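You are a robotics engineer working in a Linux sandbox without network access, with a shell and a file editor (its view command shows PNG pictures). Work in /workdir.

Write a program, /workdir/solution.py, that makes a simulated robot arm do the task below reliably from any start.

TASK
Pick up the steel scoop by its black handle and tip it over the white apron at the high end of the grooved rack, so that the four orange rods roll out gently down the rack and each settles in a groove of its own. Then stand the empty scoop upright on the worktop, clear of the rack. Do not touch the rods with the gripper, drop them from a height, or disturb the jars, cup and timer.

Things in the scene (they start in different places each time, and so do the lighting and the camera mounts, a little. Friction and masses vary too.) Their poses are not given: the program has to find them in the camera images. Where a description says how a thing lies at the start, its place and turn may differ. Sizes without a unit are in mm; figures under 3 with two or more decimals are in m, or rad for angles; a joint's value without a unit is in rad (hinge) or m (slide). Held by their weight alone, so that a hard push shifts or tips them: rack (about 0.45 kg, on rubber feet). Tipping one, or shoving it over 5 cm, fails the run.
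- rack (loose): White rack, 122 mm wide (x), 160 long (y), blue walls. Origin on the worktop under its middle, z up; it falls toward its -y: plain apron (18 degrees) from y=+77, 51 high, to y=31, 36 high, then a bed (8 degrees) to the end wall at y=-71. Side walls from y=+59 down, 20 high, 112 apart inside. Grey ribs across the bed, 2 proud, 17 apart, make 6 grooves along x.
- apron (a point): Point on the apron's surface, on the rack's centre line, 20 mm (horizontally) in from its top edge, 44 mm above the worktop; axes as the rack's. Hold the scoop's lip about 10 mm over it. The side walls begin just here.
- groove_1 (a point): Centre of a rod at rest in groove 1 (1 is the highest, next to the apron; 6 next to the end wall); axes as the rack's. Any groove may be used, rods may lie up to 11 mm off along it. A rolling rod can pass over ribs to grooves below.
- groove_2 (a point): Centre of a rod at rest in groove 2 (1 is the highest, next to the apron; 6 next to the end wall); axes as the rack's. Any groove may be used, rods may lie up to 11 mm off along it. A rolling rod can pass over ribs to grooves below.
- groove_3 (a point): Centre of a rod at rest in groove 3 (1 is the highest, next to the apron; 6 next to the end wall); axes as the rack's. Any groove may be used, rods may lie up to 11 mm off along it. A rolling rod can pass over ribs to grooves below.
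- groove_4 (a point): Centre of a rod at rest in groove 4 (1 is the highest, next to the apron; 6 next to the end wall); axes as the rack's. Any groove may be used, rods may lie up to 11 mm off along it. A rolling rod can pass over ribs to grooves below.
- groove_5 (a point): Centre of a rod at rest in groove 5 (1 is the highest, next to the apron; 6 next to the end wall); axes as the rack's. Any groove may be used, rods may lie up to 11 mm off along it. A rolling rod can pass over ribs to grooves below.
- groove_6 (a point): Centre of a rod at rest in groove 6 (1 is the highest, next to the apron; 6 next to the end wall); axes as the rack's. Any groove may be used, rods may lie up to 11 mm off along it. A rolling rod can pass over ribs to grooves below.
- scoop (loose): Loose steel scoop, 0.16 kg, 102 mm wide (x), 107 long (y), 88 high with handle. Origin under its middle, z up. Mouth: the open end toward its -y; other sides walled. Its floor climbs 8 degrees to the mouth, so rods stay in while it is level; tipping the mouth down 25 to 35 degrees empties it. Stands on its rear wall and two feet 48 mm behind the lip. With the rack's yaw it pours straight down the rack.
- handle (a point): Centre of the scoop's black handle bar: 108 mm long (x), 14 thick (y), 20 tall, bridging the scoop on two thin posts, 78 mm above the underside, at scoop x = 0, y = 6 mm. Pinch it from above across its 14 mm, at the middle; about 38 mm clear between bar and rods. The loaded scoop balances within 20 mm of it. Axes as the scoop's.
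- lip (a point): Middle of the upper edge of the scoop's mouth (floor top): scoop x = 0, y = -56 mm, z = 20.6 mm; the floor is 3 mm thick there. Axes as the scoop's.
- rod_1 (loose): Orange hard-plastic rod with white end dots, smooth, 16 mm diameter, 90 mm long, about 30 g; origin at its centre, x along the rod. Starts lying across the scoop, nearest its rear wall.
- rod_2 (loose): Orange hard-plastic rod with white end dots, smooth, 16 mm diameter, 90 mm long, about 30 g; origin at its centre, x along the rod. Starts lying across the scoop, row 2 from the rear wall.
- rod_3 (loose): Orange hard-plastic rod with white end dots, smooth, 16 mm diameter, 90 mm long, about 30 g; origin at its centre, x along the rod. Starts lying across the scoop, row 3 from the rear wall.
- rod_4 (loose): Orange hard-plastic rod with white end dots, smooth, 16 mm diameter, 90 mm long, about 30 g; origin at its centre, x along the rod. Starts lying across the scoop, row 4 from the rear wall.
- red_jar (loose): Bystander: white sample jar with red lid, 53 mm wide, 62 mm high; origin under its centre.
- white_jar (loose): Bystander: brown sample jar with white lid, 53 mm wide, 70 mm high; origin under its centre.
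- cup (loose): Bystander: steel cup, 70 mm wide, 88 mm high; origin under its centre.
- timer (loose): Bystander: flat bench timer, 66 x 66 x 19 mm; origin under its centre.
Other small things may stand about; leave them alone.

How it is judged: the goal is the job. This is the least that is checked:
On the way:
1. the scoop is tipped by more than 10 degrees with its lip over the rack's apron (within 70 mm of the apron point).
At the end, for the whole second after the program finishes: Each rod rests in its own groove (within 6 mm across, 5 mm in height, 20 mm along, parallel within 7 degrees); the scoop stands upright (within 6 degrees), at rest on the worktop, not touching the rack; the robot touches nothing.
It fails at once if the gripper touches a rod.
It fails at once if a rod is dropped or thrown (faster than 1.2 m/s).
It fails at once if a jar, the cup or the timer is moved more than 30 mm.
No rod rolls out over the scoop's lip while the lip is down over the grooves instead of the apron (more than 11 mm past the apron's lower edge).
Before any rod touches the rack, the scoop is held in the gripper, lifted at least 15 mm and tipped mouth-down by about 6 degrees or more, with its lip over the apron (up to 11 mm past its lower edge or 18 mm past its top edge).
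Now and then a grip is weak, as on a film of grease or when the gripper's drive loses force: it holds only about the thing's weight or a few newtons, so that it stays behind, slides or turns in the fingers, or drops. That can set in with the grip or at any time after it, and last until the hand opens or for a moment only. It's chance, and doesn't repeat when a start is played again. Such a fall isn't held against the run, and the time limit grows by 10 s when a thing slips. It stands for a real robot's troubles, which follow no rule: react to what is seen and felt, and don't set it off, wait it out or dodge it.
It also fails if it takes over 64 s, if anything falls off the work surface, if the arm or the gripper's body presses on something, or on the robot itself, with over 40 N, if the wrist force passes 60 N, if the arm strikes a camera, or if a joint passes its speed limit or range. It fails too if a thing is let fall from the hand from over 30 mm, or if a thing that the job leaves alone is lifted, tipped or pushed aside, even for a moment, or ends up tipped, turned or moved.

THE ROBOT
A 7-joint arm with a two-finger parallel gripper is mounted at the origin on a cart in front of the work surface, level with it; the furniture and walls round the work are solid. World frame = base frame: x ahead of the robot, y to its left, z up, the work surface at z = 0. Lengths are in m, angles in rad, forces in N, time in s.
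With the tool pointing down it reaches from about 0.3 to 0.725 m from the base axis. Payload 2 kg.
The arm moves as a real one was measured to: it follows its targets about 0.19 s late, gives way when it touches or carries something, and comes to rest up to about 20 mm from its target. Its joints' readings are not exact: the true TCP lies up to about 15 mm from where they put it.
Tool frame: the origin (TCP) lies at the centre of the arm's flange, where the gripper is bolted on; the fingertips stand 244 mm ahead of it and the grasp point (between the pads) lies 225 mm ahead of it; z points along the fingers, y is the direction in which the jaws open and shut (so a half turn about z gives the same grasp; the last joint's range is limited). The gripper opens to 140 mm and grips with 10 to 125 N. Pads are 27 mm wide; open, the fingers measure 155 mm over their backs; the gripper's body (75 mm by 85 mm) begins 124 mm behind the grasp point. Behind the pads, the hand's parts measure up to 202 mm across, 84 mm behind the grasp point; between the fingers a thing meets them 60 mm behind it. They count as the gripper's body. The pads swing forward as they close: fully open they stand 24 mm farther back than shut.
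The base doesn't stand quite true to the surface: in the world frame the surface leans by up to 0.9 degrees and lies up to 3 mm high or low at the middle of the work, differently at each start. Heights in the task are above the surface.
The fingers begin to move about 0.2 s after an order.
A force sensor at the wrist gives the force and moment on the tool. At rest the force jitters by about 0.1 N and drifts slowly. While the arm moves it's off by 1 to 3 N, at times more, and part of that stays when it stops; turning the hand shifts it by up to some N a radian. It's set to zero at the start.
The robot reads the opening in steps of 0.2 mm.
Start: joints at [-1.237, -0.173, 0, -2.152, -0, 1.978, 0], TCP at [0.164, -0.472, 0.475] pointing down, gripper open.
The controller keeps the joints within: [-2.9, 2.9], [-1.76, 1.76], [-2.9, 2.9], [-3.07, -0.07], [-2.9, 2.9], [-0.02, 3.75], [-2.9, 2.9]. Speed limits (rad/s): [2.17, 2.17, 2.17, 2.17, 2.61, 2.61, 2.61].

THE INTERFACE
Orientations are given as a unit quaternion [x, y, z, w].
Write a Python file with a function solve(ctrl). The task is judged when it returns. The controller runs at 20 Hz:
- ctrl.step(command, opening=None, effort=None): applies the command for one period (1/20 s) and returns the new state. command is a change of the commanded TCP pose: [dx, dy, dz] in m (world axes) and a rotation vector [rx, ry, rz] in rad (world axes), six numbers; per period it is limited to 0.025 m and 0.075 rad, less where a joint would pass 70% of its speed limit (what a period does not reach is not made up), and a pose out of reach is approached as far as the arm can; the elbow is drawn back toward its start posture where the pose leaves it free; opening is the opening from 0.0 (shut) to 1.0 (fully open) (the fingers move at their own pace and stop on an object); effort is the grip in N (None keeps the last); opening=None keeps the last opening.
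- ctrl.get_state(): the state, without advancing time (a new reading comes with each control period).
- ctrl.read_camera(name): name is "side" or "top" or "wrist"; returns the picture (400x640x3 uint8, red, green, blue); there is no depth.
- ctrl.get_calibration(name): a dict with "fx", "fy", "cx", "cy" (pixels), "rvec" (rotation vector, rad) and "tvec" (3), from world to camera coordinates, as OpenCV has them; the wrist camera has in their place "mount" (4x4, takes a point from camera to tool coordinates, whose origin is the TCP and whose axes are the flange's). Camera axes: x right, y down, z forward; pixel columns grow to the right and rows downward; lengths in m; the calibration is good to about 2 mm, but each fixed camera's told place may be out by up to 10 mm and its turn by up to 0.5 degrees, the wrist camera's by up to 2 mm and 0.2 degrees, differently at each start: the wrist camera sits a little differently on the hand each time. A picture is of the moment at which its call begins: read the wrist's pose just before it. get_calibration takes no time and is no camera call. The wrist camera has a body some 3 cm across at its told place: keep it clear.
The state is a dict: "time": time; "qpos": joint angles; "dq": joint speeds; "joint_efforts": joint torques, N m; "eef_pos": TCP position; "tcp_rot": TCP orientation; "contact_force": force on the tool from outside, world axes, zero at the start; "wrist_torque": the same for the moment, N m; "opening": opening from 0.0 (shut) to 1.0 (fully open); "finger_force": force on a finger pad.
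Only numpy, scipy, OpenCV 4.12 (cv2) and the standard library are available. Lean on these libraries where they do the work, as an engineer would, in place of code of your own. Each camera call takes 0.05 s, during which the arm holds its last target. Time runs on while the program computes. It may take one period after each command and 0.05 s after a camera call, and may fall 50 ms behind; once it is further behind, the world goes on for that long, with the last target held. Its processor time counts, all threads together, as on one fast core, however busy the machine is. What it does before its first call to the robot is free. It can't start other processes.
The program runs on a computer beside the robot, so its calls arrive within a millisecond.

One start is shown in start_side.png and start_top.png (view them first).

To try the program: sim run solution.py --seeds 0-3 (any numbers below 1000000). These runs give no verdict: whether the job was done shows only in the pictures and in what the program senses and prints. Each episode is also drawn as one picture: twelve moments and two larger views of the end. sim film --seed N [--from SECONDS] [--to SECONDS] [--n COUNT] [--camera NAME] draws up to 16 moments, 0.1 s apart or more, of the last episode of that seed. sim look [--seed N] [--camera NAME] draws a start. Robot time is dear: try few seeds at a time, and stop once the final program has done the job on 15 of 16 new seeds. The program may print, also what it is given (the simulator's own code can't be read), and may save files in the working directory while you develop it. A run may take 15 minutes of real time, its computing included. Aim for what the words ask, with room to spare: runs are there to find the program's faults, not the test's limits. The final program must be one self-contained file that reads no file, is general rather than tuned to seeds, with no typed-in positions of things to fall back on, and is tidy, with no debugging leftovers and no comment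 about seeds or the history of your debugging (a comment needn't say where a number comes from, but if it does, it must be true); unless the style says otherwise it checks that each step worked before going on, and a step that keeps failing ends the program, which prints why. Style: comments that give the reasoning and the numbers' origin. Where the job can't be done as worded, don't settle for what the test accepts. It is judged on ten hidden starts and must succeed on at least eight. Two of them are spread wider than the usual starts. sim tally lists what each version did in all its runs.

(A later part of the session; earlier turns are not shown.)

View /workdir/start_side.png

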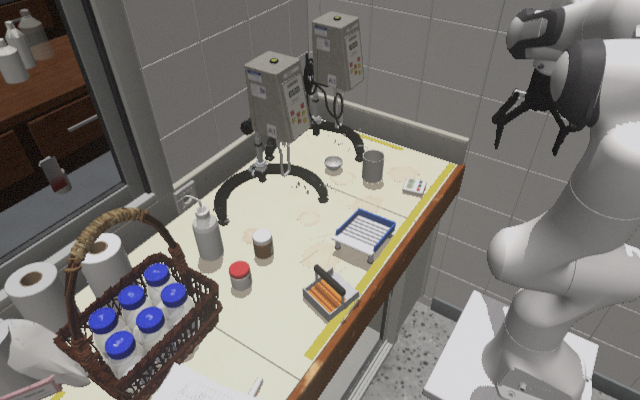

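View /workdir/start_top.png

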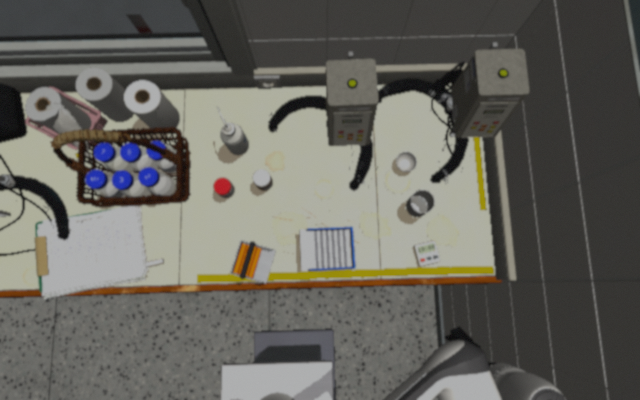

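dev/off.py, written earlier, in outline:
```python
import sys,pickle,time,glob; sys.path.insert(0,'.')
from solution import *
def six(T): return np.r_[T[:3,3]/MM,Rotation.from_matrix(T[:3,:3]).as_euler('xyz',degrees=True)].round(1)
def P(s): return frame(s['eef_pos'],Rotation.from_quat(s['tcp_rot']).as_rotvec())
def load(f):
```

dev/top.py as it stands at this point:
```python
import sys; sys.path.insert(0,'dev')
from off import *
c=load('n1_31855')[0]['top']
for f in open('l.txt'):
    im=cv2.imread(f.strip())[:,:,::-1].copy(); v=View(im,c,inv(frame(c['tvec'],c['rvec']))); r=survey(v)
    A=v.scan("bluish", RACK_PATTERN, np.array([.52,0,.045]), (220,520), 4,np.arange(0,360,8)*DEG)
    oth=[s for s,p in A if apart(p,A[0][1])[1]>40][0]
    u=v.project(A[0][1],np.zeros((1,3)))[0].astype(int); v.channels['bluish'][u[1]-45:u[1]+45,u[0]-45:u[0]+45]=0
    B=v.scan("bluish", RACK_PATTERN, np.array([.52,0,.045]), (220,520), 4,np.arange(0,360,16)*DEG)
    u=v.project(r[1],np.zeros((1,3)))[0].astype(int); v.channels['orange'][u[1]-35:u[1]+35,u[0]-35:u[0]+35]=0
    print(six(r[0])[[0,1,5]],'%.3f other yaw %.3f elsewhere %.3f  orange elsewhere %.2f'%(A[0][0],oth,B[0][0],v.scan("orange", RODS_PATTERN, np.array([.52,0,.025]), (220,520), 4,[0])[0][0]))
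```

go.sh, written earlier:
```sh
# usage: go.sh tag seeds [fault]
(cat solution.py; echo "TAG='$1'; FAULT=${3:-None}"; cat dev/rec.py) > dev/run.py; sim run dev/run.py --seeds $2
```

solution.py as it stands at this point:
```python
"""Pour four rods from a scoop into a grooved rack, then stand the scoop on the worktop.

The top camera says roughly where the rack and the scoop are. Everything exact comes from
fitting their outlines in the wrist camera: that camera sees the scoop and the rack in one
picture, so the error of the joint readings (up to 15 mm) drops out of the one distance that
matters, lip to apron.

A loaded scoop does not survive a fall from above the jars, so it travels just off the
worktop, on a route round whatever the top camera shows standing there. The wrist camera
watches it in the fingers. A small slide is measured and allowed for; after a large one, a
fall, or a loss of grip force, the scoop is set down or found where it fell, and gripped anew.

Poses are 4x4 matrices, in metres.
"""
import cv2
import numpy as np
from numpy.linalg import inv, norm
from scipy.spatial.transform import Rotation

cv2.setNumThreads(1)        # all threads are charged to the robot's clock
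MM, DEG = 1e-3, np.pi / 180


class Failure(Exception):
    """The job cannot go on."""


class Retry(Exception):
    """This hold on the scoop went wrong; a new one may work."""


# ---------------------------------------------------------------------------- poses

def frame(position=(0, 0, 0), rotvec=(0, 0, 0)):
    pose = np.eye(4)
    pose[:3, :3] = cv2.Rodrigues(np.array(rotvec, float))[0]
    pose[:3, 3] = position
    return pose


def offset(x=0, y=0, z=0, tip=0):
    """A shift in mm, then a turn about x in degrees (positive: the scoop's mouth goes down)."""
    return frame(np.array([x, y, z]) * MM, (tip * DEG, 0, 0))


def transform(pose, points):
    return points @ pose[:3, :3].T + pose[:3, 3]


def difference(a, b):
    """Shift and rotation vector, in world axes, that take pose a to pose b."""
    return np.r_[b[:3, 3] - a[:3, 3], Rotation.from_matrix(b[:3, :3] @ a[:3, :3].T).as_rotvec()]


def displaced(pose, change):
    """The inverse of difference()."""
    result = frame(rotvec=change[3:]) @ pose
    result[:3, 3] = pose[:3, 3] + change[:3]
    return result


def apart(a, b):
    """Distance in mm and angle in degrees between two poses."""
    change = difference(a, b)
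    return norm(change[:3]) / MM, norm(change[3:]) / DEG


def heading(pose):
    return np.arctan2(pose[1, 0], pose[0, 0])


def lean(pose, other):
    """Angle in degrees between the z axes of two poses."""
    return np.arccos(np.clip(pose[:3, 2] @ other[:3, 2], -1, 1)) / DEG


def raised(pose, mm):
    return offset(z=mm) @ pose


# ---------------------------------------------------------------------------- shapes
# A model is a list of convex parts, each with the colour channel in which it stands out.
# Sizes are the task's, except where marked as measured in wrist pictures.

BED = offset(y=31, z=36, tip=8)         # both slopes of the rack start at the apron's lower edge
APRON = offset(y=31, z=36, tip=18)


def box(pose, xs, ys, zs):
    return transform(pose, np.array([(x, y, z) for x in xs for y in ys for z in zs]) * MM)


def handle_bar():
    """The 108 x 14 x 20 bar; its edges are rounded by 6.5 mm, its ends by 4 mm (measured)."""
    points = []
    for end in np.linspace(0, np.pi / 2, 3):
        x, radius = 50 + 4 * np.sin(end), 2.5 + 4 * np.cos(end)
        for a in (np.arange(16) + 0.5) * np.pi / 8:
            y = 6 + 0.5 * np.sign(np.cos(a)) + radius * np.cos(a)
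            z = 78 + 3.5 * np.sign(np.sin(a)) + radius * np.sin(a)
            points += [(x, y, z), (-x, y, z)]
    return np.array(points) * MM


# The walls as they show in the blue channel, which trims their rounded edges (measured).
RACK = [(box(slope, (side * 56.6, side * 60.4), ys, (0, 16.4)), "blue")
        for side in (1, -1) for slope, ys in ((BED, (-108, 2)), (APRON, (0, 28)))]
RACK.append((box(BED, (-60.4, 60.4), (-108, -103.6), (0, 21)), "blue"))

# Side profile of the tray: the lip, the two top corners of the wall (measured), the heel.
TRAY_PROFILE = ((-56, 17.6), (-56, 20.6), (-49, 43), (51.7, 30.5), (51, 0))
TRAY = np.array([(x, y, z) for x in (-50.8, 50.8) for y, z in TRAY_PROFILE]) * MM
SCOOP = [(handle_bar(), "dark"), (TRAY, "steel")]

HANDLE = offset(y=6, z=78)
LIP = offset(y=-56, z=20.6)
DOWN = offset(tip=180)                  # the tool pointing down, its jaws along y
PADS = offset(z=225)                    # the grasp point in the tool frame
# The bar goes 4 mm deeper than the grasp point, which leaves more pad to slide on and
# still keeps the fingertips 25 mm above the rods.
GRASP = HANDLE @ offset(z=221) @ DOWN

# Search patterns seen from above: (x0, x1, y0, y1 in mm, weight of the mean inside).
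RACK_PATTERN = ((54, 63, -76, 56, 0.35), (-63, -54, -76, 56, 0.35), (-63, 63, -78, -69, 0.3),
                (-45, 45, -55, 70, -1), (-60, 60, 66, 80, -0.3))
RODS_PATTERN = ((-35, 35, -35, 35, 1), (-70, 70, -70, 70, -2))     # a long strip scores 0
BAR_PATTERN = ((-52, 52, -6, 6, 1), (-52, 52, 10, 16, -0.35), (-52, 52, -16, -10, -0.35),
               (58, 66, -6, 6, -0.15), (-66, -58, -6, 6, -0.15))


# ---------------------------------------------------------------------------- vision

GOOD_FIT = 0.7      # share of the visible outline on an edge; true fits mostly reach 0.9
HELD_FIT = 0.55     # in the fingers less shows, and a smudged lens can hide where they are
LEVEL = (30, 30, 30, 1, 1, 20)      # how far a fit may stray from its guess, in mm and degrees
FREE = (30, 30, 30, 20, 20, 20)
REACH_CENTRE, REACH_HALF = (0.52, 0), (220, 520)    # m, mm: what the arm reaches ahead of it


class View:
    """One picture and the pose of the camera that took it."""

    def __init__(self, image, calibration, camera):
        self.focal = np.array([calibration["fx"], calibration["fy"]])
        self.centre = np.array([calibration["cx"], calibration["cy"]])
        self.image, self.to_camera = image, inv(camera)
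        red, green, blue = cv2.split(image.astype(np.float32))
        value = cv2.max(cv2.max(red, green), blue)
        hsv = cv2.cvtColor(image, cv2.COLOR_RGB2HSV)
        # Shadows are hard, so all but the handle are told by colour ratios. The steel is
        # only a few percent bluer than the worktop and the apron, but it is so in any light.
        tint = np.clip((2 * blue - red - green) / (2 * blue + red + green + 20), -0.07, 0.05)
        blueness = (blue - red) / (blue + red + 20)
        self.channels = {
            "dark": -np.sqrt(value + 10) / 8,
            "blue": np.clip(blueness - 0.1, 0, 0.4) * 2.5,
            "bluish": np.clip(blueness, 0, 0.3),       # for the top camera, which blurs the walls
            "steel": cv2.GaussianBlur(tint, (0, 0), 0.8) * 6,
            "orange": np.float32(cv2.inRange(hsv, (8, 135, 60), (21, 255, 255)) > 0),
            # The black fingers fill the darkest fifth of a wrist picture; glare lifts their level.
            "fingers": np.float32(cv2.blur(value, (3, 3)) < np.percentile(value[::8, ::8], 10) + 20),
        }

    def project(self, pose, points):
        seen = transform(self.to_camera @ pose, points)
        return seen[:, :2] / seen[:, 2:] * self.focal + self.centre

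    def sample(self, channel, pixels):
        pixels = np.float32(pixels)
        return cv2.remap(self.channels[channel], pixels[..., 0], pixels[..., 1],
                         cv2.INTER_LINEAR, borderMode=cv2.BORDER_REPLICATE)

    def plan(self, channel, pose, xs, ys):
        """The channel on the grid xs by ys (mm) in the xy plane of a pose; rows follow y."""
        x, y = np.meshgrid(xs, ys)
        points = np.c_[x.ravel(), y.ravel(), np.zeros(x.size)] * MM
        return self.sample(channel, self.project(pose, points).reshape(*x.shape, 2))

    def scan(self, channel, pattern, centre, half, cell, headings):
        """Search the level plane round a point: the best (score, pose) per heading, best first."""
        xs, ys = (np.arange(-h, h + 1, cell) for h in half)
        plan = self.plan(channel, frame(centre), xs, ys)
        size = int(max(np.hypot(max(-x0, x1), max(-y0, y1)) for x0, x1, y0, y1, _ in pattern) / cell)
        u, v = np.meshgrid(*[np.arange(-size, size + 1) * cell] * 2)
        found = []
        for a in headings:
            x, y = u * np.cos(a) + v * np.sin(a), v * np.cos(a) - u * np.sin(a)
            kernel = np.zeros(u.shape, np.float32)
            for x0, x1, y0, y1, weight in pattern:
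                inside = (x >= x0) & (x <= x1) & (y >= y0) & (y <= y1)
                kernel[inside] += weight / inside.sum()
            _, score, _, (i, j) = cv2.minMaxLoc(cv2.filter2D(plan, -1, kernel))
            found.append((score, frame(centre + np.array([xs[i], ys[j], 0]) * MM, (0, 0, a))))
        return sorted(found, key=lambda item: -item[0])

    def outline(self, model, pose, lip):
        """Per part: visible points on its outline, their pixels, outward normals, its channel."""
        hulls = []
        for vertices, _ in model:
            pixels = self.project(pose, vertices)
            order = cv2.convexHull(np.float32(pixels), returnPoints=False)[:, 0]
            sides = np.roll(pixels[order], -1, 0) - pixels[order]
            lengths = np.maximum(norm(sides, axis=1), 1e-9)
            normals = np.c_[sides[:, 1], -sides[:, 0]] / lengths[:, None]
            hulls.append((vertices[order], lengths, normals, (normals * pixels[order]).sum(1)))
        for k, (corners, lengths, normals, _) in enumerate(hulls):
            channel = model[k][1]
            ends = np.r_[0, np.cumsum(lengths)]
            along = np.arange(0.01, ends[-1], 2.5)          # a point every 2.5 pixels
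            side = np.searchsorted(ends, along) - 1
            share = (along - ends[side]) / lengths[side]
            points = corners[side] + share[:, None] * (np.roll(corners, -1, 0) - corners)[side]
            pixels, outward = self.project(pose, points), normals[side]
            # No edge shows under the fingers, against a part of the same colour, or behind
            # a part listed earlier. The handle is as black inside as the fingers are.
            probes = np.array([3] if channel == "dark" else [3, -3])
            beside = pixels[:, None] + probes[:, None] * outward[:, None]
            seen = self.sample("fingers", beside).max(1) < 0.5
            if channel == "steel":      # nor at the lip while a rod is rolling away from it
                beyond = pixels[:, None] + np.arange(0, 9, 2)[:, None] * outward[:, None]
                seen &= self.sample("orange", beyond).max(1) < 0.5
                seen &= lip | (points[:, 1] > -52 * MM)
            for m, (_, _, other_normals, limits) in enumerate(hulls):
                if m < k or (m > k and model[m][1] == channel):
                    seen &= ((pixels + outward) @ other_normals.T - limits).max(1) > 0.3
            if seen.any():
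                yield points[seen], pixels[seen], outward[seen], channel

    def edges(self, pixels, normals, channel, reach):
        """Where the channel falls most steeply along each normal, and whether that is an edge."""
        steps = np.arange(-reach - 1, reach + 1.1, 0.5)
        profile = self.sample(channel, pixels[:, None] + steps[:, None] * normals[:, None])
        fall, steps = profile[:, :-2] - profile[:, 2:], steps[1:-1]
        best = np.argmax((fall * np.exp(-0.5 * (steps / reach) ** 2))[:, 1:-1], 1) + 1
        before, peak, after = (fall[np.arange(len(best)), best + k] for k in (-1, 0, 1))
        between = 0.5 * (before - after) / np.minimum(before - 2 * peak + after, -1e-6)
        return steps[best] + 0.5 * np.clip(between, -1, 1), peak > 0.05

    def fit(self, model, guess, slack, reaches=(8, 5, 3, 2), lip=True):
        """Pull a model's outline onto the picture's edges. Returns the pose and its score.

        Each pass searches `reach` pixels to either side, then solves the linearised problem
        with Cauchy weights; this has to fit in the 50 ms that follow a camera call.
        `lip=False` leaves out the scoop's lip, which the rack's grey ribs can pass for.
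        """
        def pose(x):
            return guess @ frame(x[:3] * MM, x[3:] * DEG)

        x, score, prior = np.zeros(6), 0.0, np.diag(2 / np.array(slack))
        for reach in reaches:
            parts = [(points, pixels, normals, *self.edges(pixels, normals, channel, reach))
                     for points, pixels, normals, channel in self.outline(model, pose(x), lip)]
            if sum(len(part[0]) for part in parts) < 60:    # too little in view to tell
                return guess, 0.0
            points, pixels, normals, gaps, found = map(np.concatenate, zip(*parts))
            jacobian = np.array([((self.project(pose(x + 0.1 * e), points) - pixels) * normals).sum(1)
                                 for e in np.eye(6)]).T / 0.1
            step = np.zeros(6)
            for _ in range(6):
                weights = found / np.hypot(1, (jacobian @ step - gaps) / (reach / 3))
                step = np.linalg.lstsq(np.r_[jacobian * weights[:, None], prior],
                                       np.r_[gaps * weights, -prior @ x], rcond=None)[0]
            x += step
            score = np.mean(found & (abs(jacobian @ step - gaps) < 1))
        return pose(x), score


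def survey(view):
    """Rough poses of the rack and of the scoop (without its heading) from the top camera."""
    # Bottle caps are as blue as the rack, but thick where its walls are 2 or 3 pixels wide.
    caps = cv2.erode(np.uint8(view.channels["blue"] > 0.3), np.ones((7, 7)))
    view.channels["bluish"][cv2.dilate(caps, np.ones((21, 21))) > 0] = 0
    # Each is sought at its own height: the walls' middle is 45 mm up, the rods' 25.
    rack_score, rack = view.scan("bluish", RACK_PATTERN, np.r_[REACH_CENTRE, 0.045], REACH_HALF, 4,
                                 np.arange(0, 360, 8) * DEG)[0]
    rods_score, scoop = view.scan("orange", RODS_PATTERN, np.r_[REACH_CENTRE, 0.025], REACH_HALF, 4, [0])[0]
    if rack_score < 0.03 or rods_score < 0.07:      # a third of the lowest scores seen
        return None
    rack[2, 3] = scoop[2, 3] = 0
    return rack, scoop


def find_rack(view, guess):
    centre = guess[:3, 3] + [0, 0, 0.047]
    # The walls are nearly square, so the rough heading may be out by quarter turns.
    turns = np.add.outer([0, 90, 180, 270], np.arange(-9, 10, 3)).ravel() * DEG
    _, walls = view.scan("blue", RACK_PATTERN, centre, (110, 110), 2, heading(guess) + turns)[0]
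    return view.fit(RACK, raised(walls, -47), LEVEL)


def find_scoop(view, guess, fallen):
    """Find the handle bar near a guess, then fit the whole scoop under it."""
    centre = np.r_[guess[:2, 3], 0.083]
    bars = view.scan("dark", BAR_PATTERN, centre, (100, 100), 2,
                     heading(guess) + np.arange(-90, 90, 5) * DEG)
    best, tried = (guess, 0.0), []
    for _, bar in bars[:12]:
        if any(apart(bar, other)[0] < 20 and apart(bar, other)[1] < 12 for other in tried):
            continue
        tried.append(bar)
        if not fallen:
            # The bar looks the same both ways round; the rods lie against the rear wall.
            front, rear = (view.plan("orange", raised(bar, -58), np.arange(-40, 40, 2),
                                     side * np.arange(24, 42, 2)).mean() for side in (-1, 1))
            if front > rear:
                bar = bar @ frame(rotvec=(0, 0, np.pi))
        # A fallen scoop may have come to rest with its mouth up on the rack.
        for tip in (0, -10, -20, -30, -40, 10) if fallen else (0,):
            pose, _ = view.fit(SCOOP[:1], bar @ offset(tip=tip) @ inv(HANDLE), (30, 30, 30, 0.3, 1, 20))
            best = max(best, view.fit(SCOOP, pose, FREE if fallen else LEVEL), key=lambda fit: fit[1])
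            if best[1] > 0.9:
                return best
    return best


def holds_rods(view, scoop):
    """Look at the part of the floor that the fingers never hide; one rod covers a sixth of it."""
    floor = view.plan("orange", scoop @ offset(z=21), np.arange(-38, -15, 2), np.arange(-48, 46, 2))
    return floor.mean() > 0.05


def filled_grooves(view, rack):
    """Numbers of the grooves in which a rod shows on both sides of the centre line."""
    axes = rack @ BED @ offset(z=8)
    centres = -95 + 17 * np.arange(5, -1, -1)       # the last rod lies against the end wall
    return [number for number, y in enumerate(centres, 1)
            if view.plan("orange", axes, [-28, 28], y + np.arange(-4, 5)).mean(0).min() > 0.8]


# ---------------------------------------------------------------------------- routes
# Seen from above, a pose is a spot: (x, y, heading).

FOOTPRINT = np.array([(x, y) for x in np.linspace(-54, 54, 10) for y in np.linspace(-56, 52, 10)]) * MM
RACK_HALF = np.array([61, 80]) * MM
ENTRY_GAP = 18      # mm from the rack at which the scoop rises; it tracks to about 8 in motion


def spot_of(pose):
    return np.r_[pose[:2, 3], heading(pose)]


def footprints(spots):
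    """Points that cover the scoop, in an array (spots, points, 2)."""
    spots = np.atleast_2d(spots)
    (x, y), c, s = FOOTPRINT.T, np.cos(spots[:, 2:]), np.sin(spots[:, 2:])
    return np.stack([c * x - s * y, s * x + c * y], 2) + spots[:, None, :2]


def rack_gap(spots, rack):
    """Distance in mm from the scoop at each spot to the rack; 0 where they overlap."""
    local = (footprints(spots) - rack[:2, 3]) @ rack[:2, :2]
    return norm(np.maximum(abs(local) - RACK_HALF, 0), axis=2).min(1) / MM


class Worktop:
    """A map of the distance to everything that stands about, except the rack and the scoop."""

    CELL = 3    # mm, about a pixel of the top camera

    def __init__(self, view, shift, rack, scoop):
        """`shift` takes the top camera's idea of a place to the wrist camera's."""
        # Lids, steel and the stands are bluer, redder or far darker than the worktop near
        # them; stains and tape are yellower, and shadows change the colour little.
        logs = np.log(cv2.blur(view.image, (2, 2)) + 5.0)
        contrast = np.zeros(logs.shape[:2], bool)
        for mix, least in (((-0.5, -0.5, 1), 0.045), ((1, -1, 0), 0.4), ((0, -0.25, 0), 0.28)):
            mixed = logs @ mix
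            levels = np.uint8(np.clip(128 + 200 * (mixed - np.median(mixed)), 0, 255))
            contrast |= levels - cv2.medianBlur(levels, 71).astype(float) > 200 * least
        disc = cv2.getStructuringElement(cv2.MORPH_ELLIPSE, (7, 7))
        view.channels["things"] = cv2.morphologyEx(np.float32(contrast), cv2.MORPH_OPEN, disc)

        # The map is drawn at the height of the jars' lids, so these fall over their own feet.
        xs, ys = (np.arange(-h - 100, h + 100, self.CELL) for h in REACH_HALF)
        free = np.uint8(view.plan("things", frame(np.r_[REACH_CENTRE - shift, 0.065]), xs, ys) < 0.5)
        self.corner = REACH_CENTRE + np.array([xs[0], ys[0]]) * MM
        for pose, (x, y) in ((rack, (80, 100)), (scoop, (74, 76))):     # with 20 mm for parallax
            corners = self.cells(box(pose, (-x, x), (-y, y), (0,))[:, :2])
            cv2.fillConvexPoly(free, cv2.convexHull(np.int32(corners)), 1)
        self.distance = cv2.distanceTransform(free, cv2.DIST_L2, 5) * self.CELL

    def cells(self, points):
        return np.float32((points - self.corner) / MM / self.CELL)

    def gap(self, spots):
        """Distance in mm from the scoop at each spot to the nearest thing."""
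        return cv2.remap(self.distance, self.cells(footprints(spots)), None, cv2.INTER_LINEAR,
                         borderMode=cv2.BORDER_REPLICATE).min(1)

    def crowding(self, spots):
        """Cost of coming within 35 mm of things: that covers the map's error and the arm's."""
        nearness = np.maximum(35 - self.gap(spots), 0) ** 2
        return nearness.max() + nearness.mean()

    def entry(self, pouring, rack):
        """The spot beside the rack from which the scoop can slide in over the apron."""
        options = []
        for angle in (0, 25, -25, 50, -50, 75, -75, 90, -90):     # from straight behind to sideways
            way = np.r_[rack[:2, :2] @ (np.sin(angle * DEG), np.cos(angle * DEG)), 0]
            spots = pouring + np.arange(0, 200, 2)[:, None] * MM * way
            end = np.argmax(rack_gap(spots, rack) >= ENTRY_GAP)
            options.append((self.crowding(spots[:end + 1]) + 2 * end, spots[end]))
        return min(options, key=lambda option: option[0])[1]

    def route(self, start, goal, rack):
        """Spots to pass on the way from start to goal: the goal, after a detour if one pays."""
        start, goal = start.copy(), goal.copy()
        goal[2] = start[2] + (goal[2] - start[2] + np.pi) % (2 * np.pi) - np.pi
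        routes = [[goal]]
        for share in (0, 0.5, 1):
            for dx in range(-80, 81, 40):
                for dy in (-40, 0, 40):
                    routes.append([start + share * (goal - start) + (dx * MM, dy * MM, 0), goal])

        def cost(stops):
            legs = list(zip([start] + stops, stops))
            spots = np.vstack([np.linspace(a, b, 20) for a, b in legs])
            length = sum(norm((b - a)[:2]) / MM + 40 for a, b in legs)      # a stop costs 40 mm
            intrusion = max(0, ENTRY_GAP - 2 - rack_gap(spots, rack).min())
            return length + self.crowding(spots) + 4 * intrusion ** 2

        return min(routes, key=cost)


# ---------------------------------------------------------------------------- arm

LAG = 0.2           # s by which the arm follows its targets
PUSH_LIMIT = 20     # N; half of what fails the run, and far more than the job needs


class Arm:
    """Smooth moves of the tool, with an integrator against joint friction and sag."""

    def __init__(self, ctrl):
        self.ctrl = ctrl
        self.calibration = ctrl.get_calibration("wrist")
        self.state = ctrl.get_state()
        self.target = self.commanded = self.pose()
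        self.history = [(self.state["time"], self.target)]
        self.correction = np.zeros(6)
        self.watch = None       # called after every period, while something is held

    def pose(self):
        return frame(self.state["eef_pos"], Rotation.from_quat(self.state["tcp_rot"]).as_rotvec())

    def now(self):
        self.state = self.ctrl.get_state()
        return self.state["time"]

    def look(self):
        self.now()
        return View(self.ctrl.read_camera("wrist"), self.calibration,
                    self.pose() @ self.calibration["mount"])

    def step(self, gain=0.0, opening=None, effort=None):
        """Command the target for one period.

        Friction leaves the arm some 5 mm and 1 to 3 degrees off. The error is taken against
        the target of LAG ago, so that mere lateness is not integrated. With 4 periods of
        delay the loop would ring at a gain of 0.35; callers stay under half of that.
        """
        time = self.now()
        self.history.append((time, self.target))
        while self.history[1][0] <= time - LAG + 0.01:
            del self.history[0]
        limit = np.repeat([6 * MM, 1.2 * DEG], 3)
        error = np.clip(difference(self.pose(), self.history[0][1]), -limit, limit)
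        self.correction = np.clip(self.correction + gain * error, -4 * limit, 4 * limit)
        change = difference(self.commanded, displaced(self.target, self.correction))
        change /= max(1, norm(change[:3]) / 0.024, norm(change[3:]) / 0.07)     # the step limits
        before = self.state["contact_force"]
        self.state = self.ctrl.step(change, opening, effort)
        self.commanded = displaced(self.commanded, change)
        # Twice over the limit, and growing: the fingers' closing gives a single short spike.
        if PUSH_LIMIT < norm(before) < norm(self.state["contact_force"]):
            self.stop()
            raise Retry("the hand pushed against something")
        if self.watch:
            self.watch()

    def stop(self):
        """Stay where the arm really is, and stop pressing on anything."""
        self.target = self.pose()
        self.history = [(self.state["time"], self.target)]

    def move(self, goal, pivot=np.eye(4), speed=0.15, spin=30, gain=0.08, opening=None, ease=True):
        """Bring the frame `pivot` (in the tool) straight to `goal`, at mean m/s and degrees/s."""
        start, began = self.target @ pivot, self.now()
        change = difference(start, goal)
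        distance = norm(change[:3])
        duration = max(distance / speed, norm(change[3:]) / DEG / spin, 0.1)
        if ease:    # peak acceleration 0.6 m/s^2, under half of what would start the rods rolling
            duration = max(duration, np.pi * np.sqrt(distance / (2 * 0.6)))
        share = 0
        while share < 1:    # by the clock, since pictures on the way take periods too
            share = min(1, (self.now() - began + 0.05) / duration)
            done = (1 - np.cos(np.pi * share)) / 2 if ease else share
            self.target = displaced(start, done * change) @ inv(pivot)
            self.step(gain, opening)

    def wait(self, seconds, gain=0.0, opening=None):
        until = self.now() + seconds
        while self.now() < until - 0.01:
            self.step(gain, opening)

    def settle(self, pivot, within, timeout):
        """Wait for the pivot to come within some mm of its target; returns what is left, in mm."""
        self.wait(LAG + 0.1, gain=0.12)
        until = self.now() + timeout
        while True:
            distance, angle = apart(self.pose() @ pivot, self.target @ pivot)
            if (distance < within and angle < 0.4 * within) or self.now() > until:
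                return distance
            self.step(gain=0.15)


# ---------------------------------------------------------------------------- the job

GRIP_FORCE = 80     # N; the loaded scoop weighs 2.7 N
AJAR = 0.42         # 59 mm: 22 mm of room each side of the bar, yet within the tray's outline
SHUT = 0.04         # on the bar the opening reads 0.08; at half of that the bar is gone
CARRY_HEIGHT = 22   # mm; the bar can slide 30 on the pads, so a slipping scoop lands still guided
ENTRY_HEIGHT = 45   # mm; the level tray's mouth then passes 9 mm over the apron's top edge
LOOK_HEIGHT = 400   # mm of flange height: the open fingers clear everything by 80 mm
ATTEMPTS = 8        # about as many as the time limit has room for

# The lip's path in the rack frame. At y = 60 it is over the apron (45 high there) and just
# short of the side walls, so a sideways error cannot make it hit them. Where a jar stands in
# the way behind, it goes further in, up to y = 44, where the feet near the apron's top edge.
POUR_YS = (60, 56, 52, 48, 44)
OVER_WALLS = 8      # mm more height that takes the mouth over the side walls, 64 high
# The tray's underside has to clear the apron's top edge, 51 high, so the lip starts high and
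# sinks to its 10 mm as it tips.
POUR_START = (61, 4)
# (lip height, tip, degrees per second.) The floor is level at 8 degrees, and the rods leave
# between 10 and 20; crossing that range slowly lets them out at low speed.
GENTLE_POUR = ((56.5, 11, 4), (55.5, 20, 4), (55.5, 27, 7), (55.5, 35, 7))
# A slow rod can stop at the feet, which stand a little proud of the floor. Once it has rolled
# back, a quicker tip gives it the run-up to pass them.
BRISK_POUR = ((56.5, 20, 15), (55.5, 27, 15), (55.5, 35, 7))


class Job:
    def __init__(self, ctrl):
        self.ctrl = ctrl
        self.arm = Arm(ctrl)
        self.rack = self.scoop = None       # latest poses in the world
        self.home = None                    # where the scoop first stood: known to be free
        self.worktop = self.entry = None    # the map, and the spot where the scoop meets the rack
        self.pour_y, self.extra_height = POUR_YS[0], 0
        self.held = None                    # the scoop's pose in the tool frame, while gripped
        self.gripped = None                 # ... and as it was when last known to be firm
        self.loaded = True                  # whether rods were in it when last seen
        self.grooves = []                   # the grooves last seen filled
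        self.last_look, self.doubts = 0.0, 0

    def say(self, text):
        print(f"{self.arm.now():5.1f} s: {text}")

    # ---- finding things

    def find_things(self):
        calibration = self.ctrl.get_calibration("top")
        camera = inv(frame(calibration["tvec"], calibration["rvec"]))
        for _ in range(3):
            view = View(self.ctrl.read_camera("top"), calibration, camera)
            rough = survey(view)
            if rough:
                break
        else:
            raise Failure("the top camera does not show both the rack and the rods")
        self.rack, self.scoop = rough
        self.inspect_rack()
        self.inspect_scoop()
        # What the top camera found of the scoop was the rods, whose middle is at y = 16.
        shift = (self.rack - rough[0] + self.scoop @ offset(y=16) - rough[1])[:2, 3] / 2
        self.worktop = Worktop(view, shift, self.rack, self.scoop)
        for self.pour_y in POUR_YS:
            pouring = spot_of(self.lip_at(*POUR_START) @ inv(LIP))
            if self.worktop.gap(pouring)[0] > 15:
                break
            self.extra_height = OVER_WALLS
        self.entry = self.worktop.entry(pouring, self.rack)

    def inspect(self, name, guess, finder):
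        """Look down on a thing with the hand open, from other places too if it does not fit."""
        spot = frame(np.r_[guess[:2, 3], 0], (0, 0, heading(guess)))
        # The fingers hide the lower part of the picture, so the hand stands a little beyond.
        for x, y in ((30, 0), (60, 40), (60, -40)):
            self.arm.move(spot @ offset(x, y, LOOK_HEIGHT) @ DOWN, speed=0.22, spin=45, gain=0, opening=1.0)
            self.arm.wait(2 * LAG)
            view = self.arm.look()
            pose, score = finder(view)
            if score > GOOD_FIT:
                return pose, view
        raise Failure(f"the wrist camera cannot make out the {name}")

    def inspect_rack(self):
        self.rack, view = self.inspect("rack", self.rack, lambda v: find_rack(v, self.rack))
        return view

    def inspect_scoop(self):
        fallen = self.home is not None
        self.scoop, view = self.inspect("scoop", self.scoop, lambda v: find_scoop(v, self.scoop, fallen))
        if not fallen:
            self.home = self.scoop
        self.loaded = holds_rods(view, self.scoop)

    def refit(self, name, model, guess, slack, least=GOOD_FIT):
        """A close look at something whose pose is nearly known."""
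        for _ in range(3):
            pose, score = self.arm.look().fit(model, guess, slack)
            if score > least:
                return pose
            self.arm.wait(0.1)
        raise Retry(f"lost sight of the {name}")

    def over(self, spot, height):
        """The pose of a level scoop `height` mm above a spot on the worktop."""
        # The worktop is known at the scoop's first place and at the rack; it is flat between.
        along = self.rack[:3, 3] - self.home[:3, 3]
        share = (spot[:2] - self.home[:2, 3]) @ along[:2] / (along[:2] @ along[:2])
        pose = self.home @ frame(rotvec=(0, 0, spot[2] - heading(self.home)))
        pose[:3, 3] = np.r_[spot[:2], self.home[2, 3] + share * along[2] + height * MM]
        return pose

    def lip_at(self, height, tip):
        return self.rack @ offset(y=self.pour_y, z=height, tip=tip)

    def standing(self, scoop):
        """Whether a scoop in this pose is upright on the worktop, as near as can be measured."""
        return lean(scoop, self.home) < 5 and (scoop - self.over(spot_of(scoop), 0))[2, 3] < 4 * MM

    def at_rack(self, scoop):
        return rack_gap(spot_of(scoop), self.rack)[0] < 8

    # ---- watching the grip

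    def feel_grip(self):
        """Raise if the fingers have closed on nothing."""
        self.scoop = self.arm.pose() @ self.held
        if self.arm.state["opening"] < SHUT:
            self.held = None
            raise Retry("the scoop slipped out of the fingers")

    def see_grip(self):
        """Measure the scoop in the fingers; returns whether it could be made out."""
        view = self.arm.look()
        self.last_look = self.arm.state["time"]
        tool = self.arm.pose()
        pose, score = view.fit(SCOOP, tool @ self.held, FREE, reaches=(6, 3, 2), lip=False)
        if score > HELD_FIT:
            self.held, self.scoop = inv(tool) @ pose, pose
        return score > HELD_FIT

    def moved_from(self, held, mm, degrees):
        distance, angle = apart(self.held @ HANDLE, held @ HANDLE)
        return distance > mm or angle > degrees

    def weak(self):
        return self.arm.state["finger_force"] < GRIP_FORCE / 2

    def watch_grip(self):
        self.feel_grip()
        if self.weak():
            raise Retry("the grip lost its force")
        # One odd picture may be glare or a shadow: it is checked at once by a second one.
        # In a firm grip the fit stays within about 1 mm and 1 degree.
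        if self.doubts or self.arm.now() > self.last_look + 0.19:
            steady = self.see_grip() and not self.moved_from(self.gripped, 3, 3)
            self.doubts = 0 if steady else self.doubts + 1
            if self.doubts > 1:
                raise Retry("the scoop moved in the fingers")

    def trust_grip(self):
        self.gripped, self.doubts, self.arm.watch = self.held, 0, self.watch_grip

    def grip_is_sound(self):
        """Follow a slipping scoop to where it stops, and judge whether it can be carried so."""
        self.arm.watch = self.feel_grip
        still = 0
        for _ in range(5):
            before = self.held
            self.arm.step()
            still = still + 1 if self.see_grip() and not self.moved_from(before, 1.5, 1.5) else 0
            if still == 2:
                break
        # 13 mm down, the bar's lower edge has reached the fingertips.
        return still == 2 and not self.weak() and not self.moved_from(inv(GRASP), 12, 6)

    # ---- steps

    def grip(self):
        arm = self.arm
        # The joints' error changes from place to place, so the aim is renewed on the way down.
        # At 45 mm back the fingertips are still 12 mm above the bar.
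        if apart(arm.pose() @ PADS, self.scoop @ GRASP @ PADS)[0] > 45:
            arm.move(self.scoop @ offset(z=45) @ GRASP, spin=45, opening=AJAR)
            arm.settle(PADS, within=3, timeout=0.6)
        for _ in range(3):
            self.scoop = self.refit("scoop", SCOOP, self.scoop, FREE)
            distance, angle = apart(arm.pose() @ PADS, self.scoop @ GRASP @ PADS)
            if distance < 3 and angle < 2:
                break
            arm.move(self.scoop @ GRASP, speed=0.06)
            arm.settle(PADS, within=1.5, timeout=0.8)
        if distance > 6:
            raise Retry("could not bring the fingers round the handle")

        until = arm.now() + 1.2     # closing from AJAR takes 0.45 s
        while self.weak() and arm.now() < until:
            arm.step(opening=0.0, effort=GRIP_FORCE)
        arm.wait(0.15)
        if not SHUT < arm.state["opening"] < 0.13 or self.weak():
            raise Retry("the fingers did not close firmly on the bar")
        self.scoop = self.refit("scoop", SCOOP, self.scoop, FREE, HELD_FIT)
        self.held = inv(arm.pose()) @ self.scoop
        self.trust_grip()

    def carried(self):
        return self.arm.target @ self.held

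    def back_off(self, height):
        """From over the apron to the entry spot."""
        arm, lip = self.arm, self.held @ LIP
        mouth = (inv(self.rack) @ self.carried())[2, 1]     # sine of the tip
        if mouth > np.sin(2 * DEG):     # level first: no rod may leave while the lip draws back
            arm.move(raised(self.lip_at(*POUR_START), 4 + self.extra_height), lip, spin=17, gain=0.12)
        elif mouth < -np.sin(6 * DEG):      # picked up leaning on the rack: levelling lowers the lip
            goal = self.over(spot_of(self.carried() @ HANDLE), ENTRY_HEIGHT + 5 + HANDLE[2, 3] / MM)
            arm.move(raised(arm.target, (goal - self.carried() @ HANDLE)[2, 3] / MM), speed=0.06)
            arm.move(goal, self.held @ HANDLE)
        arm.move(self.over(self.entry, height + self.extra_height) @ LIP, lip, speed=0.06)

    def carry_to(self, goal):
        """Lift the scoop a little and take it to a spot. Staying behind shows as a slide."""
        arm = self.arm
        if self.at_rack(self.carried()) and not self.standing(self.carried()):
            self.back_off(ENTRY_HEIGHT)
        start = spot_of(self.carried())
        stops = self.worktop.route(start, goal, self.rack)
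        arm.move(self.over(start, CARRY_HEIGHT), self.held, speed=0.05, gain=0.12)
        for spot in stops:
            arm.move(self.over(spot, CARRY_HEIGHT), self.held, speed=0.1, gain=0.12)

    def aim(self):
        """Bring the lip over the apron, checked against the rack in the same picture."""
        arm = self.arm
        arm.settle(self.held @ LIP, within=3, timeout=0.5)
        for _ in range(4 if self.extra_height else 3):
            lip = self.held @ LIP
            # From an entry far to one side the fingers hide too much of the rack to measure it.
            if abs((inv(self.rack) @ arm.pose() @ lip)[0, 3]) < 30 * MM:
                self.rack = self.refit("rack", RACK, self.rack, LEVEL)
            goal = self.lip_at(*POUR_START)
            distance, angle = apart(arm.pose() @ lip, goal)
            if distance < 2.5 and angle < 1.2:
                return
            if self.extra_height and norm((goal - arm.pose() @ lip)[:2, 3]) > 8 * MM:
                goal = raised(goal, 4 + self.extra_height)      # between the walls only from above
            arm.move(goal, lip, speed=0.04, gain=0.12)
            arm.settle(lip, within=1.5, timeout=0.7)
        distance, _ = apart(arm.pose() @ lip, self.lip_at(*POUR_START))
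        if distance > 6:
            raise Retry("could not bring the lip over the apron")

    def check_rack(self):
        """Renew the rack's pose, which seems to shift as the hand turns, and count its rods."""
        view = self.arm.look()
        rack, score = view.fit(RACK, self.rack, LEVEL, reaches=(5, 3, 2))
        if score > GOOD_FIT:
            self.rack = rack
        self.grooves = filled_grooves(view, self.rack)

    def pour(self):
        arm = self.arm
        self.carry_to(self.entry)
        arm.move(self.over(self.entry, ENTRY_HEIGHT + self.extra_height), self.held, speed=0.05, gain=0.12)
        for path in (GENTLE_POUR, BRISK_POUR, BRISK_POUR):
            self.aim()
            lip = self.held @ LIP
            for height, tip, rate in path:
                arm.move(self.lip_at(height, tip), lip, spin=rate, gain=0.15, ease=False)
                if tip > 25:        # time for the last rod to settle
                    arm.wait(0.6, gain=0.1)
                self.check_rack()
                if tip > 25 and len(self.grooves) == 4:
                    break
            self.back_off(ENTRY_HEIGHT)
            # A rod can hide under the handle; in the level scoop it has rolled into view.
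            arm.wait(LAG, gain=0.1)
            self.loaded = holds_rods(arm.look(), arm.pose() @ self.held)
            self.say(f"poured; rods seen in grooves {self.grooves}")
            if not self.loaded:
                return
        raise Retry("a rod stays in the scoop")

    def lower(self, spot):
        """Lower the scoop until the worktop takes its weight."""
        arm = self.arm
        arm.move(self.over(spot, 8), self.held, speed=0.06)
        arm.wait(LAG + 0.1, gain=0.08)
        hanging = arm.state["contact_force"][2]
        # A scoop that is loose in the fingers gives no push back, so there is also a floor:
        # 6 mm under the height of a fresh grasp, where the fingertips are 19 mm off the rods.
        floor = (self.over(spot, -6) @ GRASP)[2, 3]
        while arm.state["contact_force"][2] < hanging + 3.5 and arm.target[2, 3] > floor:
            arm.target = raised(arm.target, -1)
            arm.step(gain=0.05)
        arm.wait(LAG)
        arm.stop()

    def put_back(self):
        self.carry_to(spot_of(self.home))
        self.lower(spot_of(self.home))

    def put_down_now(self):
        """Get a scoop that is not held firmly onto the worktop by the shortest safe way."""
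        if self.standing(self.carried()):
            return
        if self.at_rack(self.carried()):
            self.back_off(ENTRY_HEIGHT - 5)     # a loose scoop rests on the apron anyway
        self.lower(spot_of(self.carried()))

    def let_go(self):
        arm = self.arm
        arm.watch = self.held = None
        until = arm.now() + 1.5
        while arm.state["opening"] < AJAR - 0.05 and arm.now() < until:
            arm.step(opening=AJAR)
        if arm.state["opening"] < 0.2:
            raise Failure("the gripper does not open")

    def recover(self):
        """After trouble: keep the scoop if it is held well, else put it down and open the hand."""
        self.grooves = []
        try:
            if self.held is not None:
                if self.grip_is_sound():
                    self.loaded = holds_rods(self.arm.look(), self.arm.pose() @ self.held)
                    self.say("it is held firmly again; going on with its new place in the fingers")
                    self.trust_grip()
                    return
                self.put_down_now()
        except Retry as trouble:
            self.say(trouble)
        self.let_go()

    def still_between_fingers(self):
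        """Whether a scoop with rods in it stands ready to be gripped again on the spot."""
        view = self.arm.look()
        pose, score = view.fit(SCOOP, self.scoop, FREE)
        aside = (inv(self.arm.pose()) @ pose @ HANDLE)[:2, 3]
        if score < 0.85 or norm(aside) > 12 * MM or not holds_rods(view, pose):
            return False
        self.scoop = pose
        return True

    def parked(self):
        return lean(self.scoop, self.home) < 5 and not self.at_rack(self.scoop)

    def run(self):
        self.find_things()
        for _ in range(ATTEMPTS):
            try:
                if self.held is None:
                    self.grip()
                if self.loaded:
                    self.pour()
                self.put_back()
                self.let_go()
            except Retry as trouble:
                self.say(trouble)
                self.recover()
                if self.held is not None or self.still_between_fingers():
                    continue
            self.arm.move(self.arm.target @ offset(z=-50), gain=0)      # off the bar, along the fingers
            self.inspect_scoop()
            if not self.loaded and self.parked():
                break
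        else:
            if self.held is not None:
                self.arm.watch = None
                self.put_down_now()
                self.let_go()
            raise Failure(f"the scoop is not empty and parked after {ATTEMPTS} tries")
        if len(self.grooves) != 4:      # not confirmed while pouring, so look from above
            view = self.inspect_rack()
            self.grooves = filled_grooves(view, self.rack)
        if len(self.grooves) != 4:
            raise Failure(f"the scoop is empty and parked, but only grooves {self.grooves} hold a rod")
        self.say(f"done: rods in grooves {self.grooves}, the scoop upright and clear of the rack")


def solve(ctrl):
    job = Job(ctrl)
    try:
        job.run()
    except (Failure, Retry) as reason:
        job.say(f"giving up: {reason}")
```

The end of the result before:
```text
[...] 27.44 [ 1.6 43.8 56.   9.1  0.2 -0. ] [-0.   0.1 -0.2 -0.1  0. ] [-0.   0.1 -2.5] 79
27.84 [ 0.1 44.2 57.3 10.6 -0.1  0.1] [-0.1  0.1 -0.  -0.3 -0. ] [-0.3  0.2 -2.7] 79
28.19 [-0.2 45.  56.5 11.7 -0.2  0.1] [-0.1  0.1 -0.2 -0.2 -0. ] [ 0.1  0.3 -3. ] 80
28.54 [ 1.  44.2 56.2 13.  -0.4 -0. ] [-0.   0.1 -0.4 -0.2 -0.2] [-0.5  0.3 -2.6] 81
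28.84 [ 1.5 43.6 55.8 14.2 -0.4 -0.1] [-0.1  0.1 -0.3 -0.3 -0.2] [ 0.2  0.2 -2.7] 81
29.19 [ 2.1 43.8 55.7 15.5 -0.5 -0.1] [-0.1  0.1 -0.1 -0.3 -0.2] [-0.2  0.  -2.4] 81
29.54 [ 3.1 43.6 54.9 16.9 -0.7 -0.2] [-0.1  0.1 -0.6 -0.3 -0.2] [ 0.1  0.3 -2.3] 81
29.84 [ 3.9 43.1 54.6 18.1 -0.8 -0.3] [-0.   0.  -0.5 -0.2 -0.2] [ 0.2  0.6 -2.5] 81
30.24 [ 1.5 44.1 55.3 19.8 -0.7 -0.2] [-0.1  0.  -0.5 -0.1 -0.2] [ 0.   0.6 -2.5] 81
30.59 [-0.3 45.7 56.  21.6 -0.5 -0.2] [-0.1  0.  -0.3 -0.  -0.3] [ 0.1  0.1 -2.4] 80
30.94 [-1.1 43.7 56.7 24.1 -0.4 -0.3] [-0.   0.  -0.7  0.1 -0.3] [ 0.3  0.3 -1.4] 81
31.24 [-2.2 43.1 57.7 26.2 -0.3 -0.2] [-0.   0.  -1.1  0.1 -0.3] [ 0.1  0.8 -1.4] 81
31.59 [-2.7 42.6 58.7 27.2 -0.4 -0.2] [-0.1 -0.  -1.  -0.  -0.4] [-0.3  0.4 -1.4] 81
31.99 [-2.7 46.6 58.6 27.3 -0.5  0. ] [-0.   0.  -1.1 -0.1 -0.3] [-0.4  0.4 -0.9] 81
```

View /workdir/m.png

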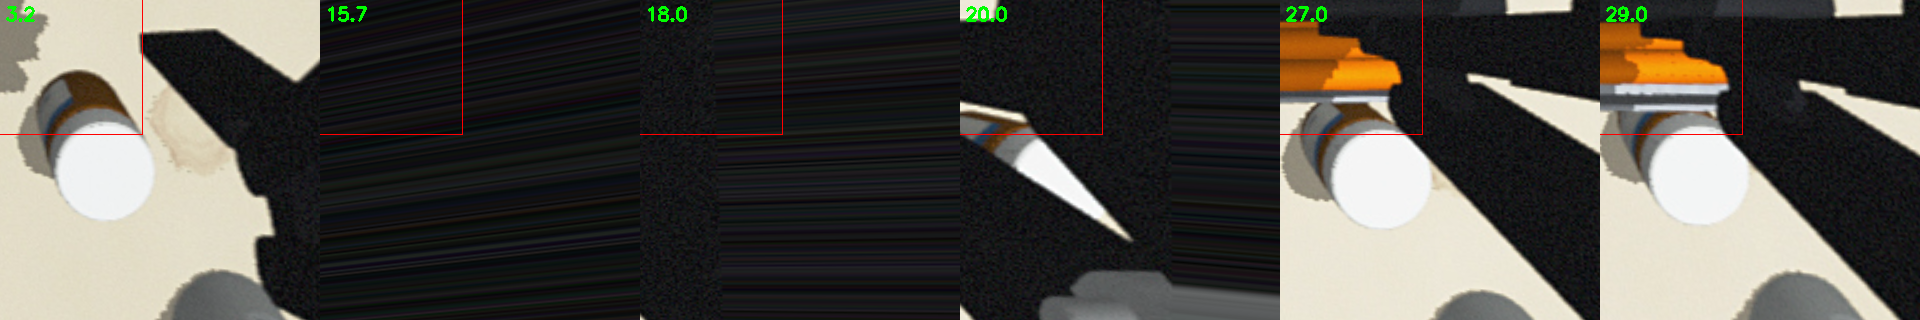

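```bash
cd /workdir; python3 -c "
import sys; sys.path.insert(0,'dev')
from off import *
cal,log,shots=load('d_58207'); cv2.imwrite('m.png',np.hstack([s[2][:,:,::-1] for s in shots[-2:]]))"
```

View /workdir/m.png

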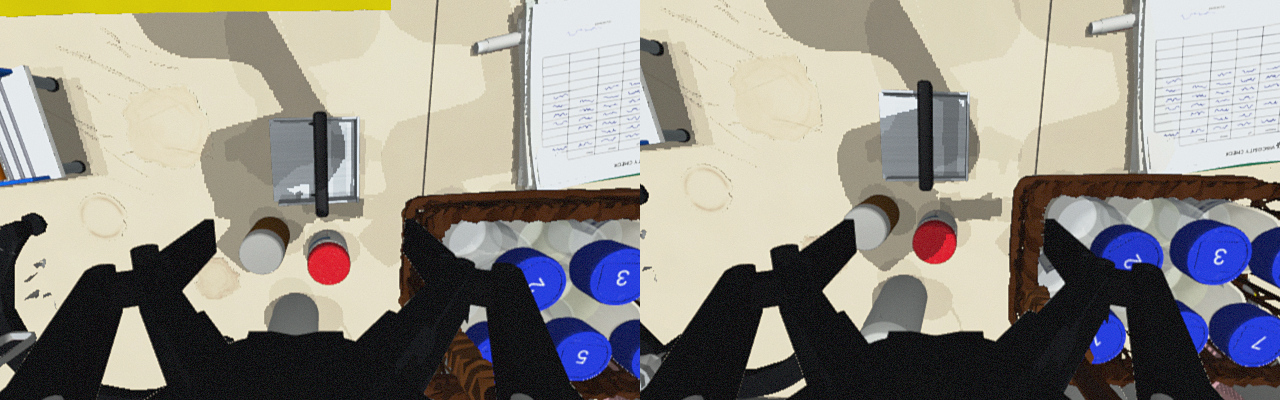

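```bash
cd /workdir; python3 - <<'E'
s=open('solution.py').read()
def rep(a,b):
    global s
    assert s.count(a)==1,(s.count(a),a)
    s=s.replace(a,b)
def between(a,b,new):
    global s
    i=s.index(a); j=s.index(b,i); s=s[:i]+new+s[j:]
between("        xs, ys = (np.arange(-h, h + 1, cell)","        u, v = np.meshgrid",'''        size = int(max(np.hypot(max(-x0, x1), max(-y0, y1)) for x0, x1, y0, y1, _ in pattern) / cell)
        xs, ys = (np.arange(-(h // cell) - size, h // cell + size + 1) * cell for h in half)
        plan = self.plan(channel, frame(centre), xs, ys)
''')
rep('''cv2.minMaxLoc(cv2.filter2D(plan, -1, kernel))
            found.append((score, frame(centre + np.array([xs[i], ys[j], 0]) * MM, (0, 0, a))))''','''cv2.minMaxLoc(cv2.matchTemplate(plan, kernel, cv2.TM_CCORR))
            place = centre + np.array([xs[i + size], ys[j + size], 0]) * MM
            found.append((score, frame(place, (0, 0, a))))''')
rep("BAR_PATTERN, centre, (100, 100), 2,","BAR_PATTERN, centre, (80, 80), 2,")
rep("RACK_PATTERN, centre, (110, 110), 2,","RACK_PATTERN, centre, (50, 50), 2,")
rep("((30, 0), (60, 40), (60, -40))","((30, 0), (0, -30), (55, -20))")
rep("            if distance < 3 and angle < 2:\n","            if distance < 4.5 and angle < 2:      # what is left is measured once it is gripped\n")
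rep('''        if distance > 6:
            raise Retry("could not bring the fingers''','''        if distance > 7:
            raise Retry("could not bring the fingers''')
between("        # A scoop that is loose in the fingers","        arm.wait(LAG)\n        arm.stop()",'''        # A scoop that is loose in the fingers gives no push back, so there is also a floor: 2 mm
        # under the height of a fresh grasp. The arm runs on by 4; the rods are 25 further down.
        floor = (self.over(spot, -2) @ GRASP)[2, 3]
        while (arm.state["contact_force"][2] < hanging + 3.5 and arm.pose()[2, 3] > floor
               and arm.target[2, 3] > floor - 10 * MM):
            arm.target = raised(arm.target, -1)
            arm.step(gain=0.05)
''')
open('solution.py','w').write(s)
E
python3 dev/top.py | awk '{print $(NF-8),$(NF-3)}' | sort | sed -n '1p;$p'; python3 -c "
import sys; sys.path.insert(0,'dev')
from off import *
cal,log,shots=load('d_58207'); t=time.process_time(); print(find_scoop(V(cal,shots[-2]),offset(595,140),True)[1],time.process_time()-t)"
bash dev/go.sh f 26 "(lambda j:j.loaded and j.phase=='carry_to' and j.arm.now()>j.began+1.6,3,.103)"
bash dev/go.sh f 27 "(lambda j:j.loaded and j.phase=='aim' and j.arm.now()>j.began+2.2,3,.103)"
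bash dev/go.sh f 28 "(lambda j:j.loaded and lean(j.scoop,j.rack)>14,3,.103)"
```

```text
0.085 0.048
0.192 0.024
0.9864253393665159 0.05550580100000002
seed 26: ran (39.1 s, 0.4 s of it while the program computed)
  peaks (forces smoothed over 0.04 s; joint_speed as a share of its limit): {'wrist_N': 4.15, 'joint_speed': 0.45}
  printed:
    INJECT 11.3583
     11.6 s: the grip lost its force
     30.7 s: poured; rods seen in grooves [3, 4, 5, 6]
     37.6 s: done: rods in grooves [3, 4, 5, 6], the scoop upright and clear of the rack
    entry [ 3.6 96.7] min gap 83.54084
    saved f_48286 inspect_scoop@2.7 grip@5.1 pour@9.7 carry_to@9.7 recover@11.6 put_down_now@12.1 let_go@12.1 inspect_scoop@13.2 grip@14.3 pour@17.9 carry_to@17.9 aim@19.9 back_off@28.5 put_back@30.7 carry_to@30.7 let_go@35.4 inspect_scoop@36.5
    min fit rack 0.86 scoop 0.68
seed 26 drawn, picture: /workdir/pics/film_18_26.png
1 run
seed 27: ran (45.16 s, 0.66 s of it while the program computed)
  peaks (forces smoothed over 0.04 s; joint_speed as a share of its limit): {'wrist_N': 14.13, 'joint_speed': 0.44}
  printed:
    INJECT 14.475
     14.7 s: the grip lost its force
     36.7 s: poured; rods seen in grooves [3, 4, 5, 6]
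     43.4 s: done: rods in grooves [3, 4, 5, 6], the scoop upright and clear of the rack
    entry [ 3.  97.7] min gap 65.82428
    saved f_87470 inspect_scoop@2.5 grip@4.9 pour@8.9 carry_to@8.9 aim@12.2 recover@14.7 put_down_now@15.0 back_off@15.0 let_go@17.3 inspect_scoop@18.4 grip@19.4 pour@23.7 carry_to@23.7 aim@25.8 back_off@34.4 put_back@36.7 carry_to@36.7 let_go@41.2 inspect_scoop@42.2
    min fit rack 0.84 scoop 0.11
seed 27 drawn, picture: /workdir/pics/film_19_27.png
1 run
seed 28: ran (53.98 s, 0.78 s of it while the program computed)
  peaks (forces smoothed over 0.04 s; joint_speed as a share of its limit): {'wrist_N': 20.76, 'joint_speed': 0.26}
  printed:
    INJECT 17.2167
     17.5 s: the grip lost its force
     20.5 s: the scoop slipped out of the fingers
     32.5 s: the grip lost its force
     32.9 s: it is held firmly again; going on with its new place in the fingers
     46.4 s: poured; rods seen in grooves [3, 4, 5, 6]
     52.1 s: done: rods in grooves [3, 4, 5, 6], the scoop upright and clear of the rack
    entry [ 3.2 98.4] min gap 48.05131
    saved f_50890 inspect_scoop@3.1 grip@5.3 pour@9.0 carry_to@9.0 aim@11.5 recover@17.5 put_down_now@17.8 back_off@17.8 let_go@20.5 inspect_scoop@21.6 grip@22.7 pour@26.6 carry_to@26.6 aim@28.2 recover@32.5 pour@32.9 carry_to@32.9 back_off@32.9 aim@35.2 back_off@44.0 put_back@46.4 carry_to@46.4 let_go@50.0 inspect_scoop@51.0
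    min fit rack 0.86 scoop 0.33
seed 28 drawn, picture: /workdir/pics/film_20_28.png
1 run
```

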